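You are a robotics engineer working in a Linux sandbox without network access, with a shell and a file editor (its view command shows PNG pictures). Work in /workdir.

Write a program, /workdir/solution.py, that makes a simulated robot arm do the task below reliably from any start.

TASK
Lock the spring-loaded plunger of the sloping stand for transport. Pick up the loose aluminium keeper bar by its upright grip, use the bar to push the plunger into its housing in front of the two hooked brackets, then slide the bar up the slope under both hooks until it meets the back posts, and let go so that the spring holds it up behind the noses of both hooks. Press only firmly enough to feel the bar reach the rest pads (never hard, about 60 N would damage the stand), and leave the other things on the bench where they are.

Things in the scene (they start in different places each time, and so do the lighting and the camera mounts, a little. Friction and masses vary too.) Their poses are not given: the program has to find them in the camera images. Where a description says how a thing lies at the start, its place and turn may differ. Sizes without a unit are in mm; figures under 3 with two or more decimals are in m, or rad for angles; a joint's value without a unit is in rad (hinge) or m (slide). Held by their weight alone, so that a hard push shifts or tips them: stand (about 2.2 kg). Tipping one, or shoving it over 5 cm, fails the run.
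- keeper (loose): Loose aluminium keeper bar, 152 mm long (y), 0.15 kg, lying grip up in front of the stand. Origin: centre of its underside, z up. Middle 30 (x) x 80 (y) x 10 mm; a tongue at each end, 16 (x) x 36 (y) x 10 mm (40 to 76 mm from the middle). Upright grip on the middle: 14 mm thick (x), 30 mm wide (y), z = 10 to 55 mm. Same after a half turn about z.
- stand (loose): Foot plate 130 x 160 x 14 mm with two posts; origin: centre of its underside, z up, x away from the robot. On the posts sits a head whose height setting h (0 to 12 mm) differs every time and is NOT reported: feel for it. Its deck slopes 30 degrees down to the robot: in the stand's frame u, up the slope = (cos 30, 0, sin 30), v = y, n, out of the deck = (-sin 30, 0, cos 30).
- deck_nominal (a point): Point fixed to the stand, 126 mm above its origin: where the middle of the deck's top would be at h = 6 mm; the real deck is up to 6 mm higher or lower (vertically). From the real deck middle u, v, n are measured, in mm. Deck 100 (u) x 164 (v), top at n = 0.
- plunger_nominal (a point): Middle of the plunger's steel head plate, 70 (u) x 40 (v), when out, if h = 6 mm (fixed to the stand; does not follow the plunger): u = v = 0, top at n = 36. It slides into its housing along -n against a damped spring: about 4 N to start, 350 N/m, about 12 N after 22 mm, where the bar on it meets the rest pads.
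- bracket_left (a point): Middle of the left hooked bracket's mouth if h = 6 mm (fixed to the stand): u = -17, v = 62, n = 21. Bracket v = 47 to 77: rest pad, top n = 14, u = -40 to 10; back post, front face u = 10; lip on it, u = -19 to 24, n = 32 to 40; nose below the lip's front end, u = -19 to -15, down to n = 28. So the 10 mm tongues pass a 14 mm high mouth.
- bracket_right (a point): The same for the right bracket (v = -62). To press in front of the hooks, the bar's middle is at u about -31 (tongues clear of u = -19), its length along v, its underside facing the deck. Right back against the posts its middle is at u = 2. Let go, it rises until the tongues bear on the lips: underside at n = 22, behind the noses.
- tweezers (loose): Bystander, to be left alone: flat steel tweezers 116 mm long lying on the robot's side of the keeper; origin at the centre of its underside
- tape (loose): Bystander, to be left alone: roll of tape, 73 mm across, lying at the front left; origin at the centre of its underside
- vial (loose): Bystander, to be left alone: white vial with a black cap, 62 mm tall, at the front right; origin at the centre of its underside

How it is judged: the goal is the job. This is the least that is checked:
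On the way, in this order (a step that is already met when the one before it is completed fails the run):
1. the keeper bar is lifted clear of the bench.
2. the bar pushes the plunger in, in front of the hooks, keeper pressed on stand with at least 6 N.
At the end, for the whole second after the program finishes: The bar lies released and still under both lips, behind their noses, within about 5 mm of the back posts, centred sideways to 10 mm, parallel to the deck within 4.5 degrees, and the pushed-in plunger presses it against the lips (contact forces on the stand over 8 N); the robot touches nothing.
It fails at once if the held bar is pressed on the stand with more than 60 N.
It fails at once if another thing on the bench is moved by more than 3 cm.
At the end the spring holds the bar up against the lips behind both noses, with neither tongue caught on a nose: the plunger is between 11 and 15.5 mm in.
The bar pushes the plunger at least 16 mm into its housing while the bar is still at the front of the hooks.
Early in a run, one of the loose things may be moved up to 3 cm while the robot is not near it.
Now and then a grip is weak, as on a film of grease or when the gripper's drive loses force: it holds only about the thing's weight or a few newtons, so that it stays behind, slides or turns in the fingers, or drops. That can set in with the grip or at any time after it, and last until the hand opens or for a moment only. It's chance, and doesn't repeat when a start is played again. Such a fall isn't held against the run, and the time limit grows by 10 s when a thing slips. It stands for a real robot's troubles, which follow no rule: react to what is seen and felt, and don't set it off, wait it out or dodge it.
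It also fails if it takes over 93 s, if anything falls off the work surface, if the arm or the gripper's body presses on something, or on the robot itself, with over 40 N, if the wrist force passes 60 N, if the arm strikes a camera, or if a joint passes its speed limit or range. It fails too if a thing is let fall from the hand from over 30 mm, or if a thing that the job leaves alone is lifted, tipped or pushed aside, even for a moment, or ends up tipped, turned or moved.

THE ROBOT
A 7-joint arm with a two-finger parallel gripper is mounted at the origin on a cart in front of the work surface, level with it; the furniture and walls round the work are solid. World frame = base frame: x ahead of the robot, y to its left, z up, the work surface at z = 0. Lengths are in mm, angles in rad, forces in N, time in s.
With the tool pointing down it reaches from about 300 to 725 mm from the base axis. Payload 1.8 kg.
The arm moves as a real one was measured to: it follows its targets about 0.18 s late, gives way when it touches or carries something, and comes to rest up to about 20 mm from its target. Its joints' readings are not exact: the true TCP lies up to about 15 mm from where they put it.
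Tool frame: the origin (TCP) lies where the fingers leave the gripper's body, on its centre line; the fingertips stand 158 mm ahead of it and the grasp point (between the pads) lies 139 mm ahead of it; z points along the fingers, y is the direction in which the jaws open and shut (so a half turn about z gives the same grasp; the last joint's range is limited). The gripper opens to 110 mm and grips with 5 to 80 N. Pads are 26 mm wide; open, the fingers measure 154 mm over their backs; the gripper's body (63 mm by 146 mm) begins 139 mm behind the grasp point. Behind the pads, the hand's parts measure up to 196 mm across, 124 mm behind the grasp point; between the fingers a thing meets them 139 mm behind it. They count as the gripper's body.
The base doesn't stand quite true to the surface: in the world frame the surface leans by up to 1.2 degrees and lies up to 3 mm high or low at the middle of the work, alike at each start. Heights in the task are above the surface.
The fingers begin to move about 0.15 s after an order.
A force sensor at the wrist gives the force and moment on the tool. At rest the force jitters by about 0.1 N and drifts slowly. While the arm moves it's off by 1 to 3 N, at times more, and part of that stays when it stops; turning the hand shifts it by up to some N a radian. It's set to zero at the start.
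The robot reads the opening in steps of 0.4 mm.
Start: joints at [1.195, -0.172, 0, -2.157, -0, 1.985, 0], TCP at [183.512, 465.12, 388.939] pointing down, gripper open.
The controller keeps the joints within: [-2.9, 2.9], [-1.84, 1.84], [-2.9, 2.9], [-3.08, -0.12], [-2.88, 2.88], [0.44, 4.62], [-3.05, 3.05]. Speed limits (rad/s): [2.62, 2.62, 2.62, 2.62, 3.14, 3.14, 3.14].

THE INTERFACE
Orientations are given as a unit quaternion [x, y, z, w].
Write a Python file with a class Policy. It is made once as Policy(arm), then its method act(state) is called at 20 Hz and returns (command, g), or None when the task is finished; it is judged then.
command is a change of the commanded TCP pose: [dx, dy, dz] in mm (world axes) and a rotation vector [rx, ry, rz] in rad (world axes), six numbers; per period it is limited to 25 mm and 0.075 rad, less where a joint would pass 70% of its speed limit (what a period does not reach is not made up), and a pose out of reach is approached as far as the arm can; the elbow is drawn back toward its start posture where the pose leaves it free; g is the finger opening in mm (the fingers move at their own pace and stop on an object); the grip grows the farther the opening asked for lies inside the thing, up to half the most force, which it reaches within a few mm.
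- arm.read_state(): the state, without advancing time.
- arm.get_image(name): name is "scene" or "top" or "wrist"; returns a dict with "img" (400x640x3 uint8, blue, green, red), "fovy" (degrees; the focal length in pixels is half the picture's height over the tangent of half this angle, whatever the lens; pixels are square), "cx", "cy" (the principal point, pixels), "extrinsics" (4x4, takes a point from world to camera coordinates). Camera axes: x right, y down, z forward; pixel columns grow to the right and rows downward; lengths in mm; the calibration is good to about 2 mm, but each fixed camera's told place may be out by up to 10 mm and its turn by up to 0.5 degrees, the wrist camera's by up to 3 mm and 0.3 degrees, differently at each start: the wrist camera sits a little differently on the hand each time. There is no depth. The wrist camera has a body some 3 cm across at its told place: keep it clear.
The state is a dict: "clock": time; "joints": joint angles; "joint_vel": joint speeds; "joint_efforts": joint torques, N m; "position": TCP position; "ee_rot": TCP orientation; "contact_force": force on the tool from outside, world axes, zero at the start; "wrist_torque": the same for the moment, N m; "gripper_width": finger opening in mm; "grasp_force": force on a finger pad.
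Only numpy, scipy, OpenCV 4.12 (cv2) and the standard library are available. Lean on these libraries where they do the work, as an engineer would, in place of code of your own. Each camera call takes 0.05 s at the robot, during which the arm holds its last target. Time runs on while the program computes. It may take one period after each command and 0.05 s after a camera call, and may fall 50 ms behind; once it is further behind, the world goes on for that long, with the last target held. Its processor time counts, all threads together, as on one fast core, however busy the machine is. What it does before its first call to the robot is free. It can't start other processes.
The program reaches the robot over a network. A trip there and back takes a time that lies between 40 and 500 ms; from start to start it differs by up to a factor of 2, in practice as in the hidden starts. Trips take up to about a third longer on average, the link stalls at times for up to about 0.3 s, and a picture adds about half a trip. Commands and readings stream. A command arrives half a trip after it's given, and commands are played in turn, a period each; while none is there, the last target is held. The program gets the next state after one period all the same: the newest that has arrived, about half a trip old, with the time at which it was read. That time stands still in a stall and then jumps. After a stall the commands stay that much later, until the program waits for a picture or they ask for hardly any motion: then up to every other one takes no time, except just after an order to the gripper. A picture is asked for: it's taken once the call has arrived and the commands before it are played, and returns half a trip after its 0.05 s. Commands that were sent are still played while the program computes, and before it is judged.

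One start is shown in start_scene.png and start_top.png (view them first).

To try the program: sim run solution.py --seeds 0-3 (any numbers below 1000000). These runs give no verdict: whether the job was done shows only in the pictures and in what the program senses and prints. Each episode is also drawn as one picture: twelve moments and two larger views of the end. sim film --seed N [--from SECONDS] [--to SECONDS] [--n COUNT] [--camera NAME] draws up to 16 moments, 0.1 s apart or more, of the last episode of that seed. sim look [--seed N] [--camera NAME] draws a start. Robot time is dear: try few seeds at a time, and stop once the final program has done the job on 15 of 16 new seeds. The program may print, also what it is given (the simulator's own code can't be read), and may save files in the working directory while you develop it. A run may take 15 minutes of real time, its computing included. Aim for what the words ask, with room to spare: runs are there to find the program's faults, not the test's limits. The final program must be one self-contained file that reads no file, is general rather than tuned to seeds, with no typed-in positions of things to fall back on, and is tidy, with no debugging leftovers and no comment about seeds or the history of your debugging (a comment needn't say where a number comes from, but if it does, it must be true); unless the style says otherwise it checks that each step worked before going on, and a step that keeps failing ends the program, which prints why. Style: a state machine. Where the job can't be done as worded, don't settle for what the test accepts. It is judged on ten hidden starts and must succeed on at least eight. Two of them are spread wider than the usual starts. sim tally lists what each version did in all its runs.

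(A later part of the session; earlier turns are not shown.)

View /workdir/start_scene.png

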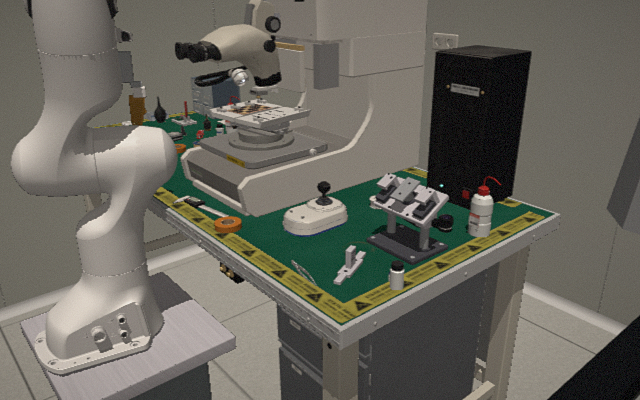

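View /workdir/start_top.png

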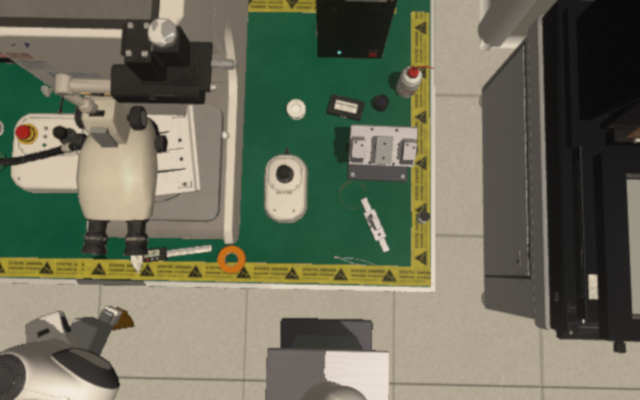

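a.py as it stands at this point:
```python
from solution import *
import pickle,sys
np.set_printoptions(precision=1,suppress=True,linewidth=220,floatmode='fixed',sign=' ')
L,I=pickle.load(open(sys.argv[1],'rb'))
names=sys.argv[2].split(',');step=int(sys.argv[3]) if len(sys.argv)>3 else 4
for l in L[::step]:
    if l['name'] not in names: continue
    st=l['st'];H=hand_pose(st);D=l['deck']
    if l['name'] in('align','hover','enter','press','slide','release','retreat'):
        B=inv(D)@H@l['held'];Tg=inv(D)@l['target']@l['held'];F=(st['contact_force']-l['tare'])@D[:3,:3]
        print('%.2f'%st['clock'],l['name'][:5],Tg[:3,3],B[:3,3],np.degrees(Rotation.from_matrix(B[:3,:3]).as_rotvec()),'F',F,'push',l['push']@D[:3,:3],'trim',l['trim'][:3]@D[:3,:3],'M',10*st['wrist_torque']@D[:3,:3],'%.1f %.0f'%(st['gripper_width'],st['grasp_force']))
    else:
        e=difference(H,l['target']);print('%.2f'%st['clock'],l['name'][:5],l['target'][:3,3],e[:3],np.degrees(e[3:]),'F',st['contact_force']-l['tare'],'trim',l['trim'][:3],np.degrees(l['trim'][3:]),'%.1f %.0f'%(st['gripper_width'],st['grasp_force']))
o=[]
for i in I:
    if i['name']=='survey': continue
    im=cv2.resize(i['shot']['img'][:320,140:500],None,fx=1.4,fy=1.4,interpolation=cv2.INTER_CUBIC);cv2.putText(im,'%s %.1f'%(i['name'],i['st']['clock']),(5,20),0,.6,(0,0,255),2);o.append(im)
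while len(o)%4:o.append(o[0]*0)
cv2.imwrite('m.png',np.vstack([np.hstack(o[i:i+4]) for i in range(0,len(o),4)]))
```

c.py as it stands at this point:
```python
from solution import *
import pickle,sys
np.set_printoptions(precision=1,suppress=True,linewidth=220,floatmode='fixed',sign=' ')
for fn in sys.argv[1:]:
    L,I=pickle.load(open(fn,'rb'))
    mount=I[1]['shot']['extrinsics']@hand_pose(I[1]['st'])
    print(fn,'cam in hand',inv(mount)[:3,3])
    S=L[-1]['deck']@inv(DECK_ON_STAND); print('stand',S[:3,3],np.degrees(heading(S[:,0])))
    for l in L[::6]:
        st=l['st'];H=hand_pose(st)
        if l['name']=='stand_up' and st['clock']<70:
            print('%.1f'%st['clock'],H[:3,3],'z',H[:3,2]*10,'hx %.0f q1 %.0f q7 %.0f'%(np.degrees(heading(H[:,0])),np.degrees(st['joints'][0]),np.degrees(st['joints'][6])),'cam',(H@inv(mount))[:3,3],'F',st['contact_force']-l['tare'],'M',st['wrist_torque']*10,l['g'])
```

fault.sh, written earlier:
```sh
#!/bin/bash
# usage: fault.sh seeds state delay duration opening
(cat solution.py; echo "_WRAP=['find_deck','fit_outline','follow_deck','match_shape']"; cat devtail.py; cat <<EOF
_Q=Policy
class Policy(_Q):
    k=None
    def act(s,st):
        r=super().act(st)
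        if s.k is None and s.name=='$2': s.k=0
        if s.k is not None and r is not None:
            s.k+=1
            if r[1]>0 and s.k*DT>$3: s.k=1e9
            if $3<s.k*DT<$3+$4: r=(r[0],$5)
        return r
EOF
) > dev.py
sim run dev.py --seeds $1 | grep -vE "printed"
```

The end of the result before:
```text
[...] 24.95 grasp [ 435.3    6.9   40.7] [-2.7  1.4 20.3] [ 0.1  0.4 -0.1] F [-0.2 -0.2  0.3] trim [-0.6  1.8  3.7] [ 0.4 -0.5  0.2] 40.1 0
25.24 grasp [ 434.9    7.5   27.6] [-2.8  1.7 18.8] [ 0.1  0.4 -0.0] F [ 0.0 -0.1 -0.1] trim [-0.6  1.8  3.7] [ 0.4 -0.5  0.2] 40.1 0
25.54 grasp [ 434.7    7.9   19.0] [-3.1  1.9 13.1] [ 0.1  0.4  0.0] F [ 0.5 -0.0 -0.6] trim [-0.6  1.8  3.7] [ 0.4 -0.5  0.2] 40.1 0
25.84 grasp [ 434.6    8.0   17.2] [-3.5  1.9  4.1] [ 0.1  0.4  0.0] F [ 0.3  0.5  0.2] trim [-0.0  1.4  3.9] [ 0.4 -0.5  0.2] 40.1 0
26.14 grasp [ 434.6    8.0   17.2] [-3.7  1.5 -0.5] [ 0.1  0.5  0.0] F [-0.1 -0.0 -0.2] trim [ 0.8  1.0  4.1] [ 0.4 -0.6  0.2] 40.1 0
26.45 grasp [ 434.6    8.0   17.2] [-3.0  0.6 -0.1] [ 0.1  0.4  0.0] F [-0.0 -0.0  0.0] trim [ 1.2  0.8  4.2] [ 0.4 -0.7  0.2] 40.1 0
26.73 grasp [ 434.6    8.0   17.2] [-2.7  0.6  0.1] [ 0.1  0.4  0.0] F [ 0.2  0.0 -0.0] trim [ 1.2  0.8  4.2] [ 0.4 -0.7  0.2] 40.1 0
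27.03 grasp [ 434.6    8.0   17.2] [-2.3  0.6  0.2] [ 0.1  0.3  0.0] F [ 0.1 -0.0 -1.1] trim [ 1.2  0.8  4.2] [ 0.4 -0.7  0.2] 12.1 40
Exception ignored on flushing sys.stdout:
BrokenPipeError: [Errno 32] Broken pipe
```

```bash
cd /workdir && ./fault.sh 11 carry 1.2 0.4 30 | grep -v "^      "; ./fault.sh 14 carry 0.9 0.4 30 | grep -v "^      "
```

```text
seed 11: ran (51.38 s, 5.21 s of it while the program computed)
  peaks (forces smoothed over 0.04 s; joint_speed as a share of its limit): {'wrist_N': 3.27, 'joint_speed': 0.48}
     16.5 s  lift
     17.8 s  carry
     20.0 s  the bar fell out of the hand
     20.0 s  search
     23.9 s  find_bar
     26.1 s  the bar is not seen where it should be
     26.1 s  search
     29.1 s  find_bar
     31.9 s  the bar is not seen where it should be
     31.9 s  search
     34.2 s  find_bar
     36.4 s  the bar is not seen where it should be
     36.4 s  search
     39.2 s  find_bar
     42.1 s  the bar is not seen where it should be
     42.1 s  search
     44.3 s  find_bar
     46.6 s  the bar is not seen where it should be
     46.6 s  search
     49.6 s  giving up: 'find_bar' was tried 6 times; last trouble: the bar is not seen where it should be
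    min grasp [ 0.   19.48 17.01] width 9.45 29.862000000000002
    d/r2410447.pkl
seed 11 drawn, picture: /workdir/pics/film_28_11.png
1 run
seed 14: ran (84.69 s, 1.59 s of it while the program computed)
  peaks (forces smoothed over 0.04 s; joint_speed as a share of its limit): {'wrist_N': 12.58, 'joint_speed': 0.61}
     18.1 s  lift
     19.5 s  carry
     21.5 s  the bar fell out of the hand
     21.5 s  search
     24.3 s  find_bar
     27.1 s  the bar lies on its side
     27.1 s  grasp_toppled
     36.4 s  set_upright
     48.9 s  find_bar
     53.4 s  grasp
     62.1 s  lift
     63.5 s  carry
     66.8 s  align
     68.3 s  hover
     70.7 s  press
     72.4 s  plunger felt at n = 34.0 mm
     74.9 s  rest pads felt at n = 14.6 mm with 12.9 N
     74.9 s  enter
     75.9 s  entered to u = -5.8, v = -5.1, n = 23.0 mm
     75.9 s  slide
     77.9 s  slid to u = 2.2, v = -0.3, n = 23.5 mm
     77.9 s  release
     81.0 s  verify
     83.1 s  locked: the bar is -0.1 mm from the posts and 0.0 mm off centre
    min grasp [ 0.   21.02 20.79] width 9.45 29.862000000000002
    d/r2421863.pkl
seed 14 drawn, picture: /workdir/pics/film_29_14.png
1 run
```

```bash
cd /workdir && python3 a.py d/r2410447.pkl none; python3 - <<'EOF'
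import pickle,cv2,numpy as np
L,I=pickle.load(open('d/r2410447.pkl','rb'))
ims=[i for i in I if i['name'] in('search','find_bar')][1:5]
o=[i['shot']['img'] for i in ims]
cv2.imwrite('m.png',np.vstack([np.hstack(o[:2]),np.hstack(o[2:])]))
EOF
python3 c.py d/r2421863.pkl | head -3; python3 a.py d/r2421863.pkl set_upright 6 >/tmp/o; cat /tmp/o; python3 - <<'EOF'
import pickle,cv2,numpy as np
L,I=pickle.load(open('d/r2410447.pkl','rb'))
ims=[i for i in I if i['name'] in('search','find_bar')][1:5]
o=[i['shot']['img'] for i in ims]
cv2.imwrite('m.png',np.vstack([np.hstack(o[:2]),np.hstack(o[2:])]))
EOF
```

View /workdir/m.png

View /workdir/pics/film_29_14.png

```text
d/r2421863.pkl cam in hand [  74.6   -8.4 -221.7]
stand [ 649.0 -159.8    1.6] 10.101472839453393
36.43 set_u [592.8 -25.8   5.7] [-1.6 -0.0 -2.4] [-0.1  0.2 -0.1] F [-0.6 -0.1  0.9] trim [ 1.2  0.6  3.8] [ 0.1 -0.5  0.1] 27.6 40
36.73 set_u [592.8 -25.8  50.1] [ -1.6  -0.0 -46.8] [-0.1  0.2 -0.1] F [-0.5 -0.1  1.0] trim [ 1.3  0.7  3.8] [ 0.1 -0.5  0.1] 27.6 40
37.03 set_u [592.8 -25.8 120.8] [   1.9   -0.3 -108.2] [-0.1 -0.1 -0.1] F [ 0.2  0.2 -3.9] trim [ 1.3  0.7  3.8] [ 0.1 -0.5  0.1] 27.6 40
37.33 set_u [592.8 -25.8 186.2] [   4.7   -1.3 -121.4] [-0.3  0.0 -0.1] F [ 0.0 -0.3 -2.4] trim [ 1.3  0.7  3.8] [ 0.1 -0.5  0.1] 27.6 40
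37.63 set_u [592.8 -25.8 215.0] [  4.4  -2.4 -75.1] [-0.4 -0.0 -0.1] F [-1.2 -0.2 -0.5] trim [ 1.3  0.7  3.8] [ 0.1 -0.5  0.1] 27.6 40
37.92 set_u [589.0 -25.1 215.0] [  7.0  -3.8 -12.2] [-0.5 -0.3 -6.1] F [ 0.6 -1.2 -0.4] trim [ 1.3  0.7  3.8] [ 0.1 -0.5  0.1] 27.6 40
38.23 set_u [579.3 -23.2 215.0] [16.1 -5.8  7.7] [ -0.6  -0.6 -19.9] F [ 0.2 -0.3 -1.2] trim [ 1.3  0.7  3.8] [ 0.1 -0.5  0.1] 27.6 40
38.53 set_u [566.6 -20.7 215.0] [22.9 -8.0 -1.1] [ -0.7  -0.1 -30.3] F [ 0.2  0.6 -2.1] trim [ 1.3  0.7  3.8] [ 0.1 -0.5  0.1] 27.6 40
38.84 set_u [553.7 -18.3 215.0] [27.3 -9.9 -0.0] [ -0.8  -0.3 -34.3] F [ 0.4  0.1 -0.8] trim [ 1.3  0.7  3.8] [ 0.1 -0.5  0.1] 27.6 40
39.14 set_u [543.3 -16.3 215.0] [25.1 -9.9  1.0] [ -0.9  -0.5 -30.6] F [-0.1 -0.5 -1.7] trim [ 1.3  0.7  3.8] [ 0.1 -0.5  0.1] 27.6 40
39.43 set_u [538.3 -15.3 215.0] [17.5 -7.7  1.0] [ -0.5  -0.4 -19.4] F [-0.5 -0.3 -2.6] trim [ 1.3  0.7  3.8] [ 0.1 -0.5  0.1] 27.6 40
39.73 set_u [536.3 -14.9 215.0] [ 9.0 -5.3  1.2] [-1.4  1.8 -7.0] F [-0.5 -0.4 -1.9] trim [ 1.3  0.7  3.8] [ 0.1 -0.5  0.1] 27.6 40
40.04 set_u [530.0 -13.7 215.0] [11.4 -4.0  1.5] [ -5.9   8.6 -10.6] F [-0.5 -0.3 -1.6] trim [ 1.3  0.7  3.8] [ 0.1 -0.5  0.1] 27.6 40
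40.33 set_u [520.7 -11.9 215.0] [22.2 -4.0 -0.3] [ -9.7  15.1 -18.3] F [-0.7  0.4 -1.9] trim [ 1.3  0.7  3.8] [ 0.1 -0.5  0.1] 27.6 40
40.64 set_u [509.9  -9.8 215.0] [24.7 -7.2  1.2] [-12.1  19.5 -23.2] F [-0.1  0.1 -1.2] trim [ 1.3  0.7  3.8] [ 0.1 -0.5  0.1] 27.6 40
40.94 set_u [499.3  -7.8 215.0] [21.2 -8.6  1.0] [-12.9  20.9 -24.4] F [-0.4 -0.2 -0.9] trim [ 1.3  0.7  3.8] [ 0.1 -0.5  0.1] 27.6 40
41.22 set_u [490.4  -6.1 215.0] [ 19.3 -11.1  -1.3] [-13.1  19.6 -24.9] F [ 0.5 -0.7 -3.0] trim [ 1.3  0.7  3.8] [ 0.1 -0.5  0.1] 27.6 40
41.51 set_u [484.7  -5.0 215.0] [ 5.7 -1.5  1.6] [-10.2  16.2 -20.7] F [-0.0  0.0 -2.8] trim [ 1.3  0.7  3.8] [ 0.1 -0.5  0.1] 27.6 40
41.84 set_u [483.5  -4.7 210.0] [-4.2  8.7 18.0] [-3.1  7.1 -9.1] F [-0.2  0.1 -1.2] trim [ 1.3  0.7  3.8] [ 0.1 -0.5  0.1] 27.6 40
42.14 set_u [483.5  -4.7 160.0] [-0.7  1.3 55.3] [-0.1  0.4  0.1] F [-0.1 -1.7 -2.2] trim [ 1.3  0.7  3.8] [ 0.1 -0.5  0.1] 27.6 40
42.44 set_u [483.5  -4.7 124.2] [-2.0  2.5 69.8] [ 0.6  0.5  1.1] F [ 0.4  0.4 -0.8] trim [ 1.3  0.7  3.8] [ 0.1 -0.5  0.1] 27.6 40
42.72 set_u [483.5  -4.7 124.2] [-1.8  0.5 27.9] [ 0.5 -0.2  0.3] F [-0.1 -1.4 -1.8] trim [ 1.3  0.6  3.5] [ 0.1 -0.5  0.1] 27.6 40
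43.04 set_u [483.5  -4.7 124.2] [-5.7  6.2 -8.9] [ 1.2  0.4  0.5] F [-1.0 -0.2 -3.0] trim [ 2.3 -0.2  3.8] [-0.1 -0.5  0.1] 27.6 40
43.32 set_u [483.5  -4.7 124.2] [ 3.4  2.4 -3.1] [ 1.1 -1.0  0.2] F [ 0.1 -0.1 -1.7] trim [ 2.4 -1.1  4.7] [-0.3 -0.4 -0.0] 27.6 40
43.64 set_u [483.5  -4.7 122.7] [ 2.8  0.4  0.1] [ 0.1 -0.3  0.6] F [ 0.6  0.2  0.4] trim [ 1.7 -1.4  5.4] [-0.4 -0.3 -0.1] 27.6 40
43.93 set_u [483.5  -4.7 112.1] [ 2.6 -1.3 13.5] [-0.1 -0.2  0.3] F [ 0.1  0.2 -0.1] trim [ 1.2 -1.2  5.3] [-0.4 -0.3 -0.2] 27.6 40
44.24 set_u [483.5  -4.7  94.5] [ 2.1 -0.7 29.1] [ 0.3 -0.2 -0.2] F [-0.4  0.4  0.4] trim [ 1.2 -1.2  5.3] [-0.4 -0.3 -0.2] 27.6 40
44.52 set_u [483.5  -4.7  74.1] [  1.8   0.3  37.7] [ 0.4 -0.1 -0.4] F [-0.4  0.2  0.8] trim [ 1.2 -1.2  5.3] [-0.4 -0.3 -0.2] 27.6 40
44.83 set_u [483.5  -4.7  54.6] [  1.1   1.1  36.5] [ 0.4 -0.0 -0.4] F [-0.1 -0.4  0.3] trim [ 1.2 -1.2  5.3] [-0.4 -0.3 -0.2] 27.6 40
45.12 set_u [483.5  -4.7  40.0] [  1.4   1.3  30.5] [ 0.4 -0.0 -0.4] F [-0.1  0.5  1.3] trim [ 1.2 -1.2  5.3] [-0.4 -0.3 -0.2] 27.6 40
45.43 set_u [483.5  -4.7  34.2] [  2.4   1.8  17.2] [ 0.4 -0.1 -0.5] F [-0.2 -0.2  0.1] trim [ 1.2 -1.2  5.3] [-0.4 -0.3 -0.2] 27.6 40
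45.74 set_u [483.5  -4.7  34.2] [ 3.8  2.2  5.2] [ 0.5 -0.1 -0.8] F [ 0.4  0.3  0.2] trim [ 0.5 -1.7  4.5] [-0.5 -0.3 -0.0] 27.6 40
46.03 set_u [483.5  -4.7  34.2] [-0.1  1.3  2.7] [ 0.3 -0.2  0.1] F [-0.1  0.3  0.4] trim [-0.0 -2.1  3.8] [-0.6 -0.2  0.0] 27.6 40
46.33 set_u [483.5  -4.7  34.2] [-2.2  0.1  4.0] [ 0.3 -0.5  0.6] F [ 0.3  0.1  0.1] trim [ 0.4 -2.2  3.1] [-0.7 -0.2 -0.1] 27.6 40
46.63 set_u [483.5  -4.7  34.2] [ 0.6 -1.2  1.9] [-0.3 -0.8  0.5] F [ 0.1  0.0 -0.0] trim [ 0.6 -2.0  2.5] [-0.7 -0.0 -0.2] 27.6 40
46.94 set_u [483.5  -4.7  34.2] [ 1.6  0.4  0.6] [-0.3 -0.5  0.0] F [ 0.2  0.3  0.4] trim [ 0.2 -2.0  2.2] [-0.6  0.1 -0.2] 27.6 40
47.23 set_u [483.5  -4.7  34.2] [ 2.1 -0.1  1.2] [-0.1 -0.3 -0.4] F [ 0.1  0.3  2.2] trim [-0.1 -2.0  2.2] [-0.6  0.2 -0.2] 51.8 0
47.52 set_u [482.8  -7.3  35.3] [-0.0  1.2  0.8] [ 0.1 -0.3 -0.1] F [ 0.5  0.0  2.1] trim [-0.2 -1.8  1.8] [-0.6  0.2 -0.1] 52.2 0
47.83 set_u [479.9 -18.3  40.1] [ 1.4 13.6 -3.6] [ 0.2 -0.3  0.4] F [ 0.4  0.1  2.1] trim [-0.0 -1.6  1.5] [-0.6  0.3 -0.1] 52.2 0
48.14 set_u [475.7 -33.6  46.9] [ 4.8 21.5 -9.7] [-0.0  0.2  0.2] F [ 0.2 -0.2  1.8] trim [-0.0 -1.6  1.5] [-0.6  0.3 -0.1] 52.2 0
48.43 set_u [471.6 -48.6  53.4] [  6.6  21.5 -13.4] [-0.3  0.2 -0.1] F [ 0.3  0.3  1.6] trim [-0.0 -1.6  1.5] [-0.6  0.3 -0.1] 52.2 0
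48.73 set_u [469.0 -58.4  57.7] [  5.8  15.6 -10.7] [-0.2  0.2 -0.1] F [ 0.1  0.2  2.1] trim [-0.0 -1.6  1.5] [-0.6  0.3 -0.1] 52.2 0
```

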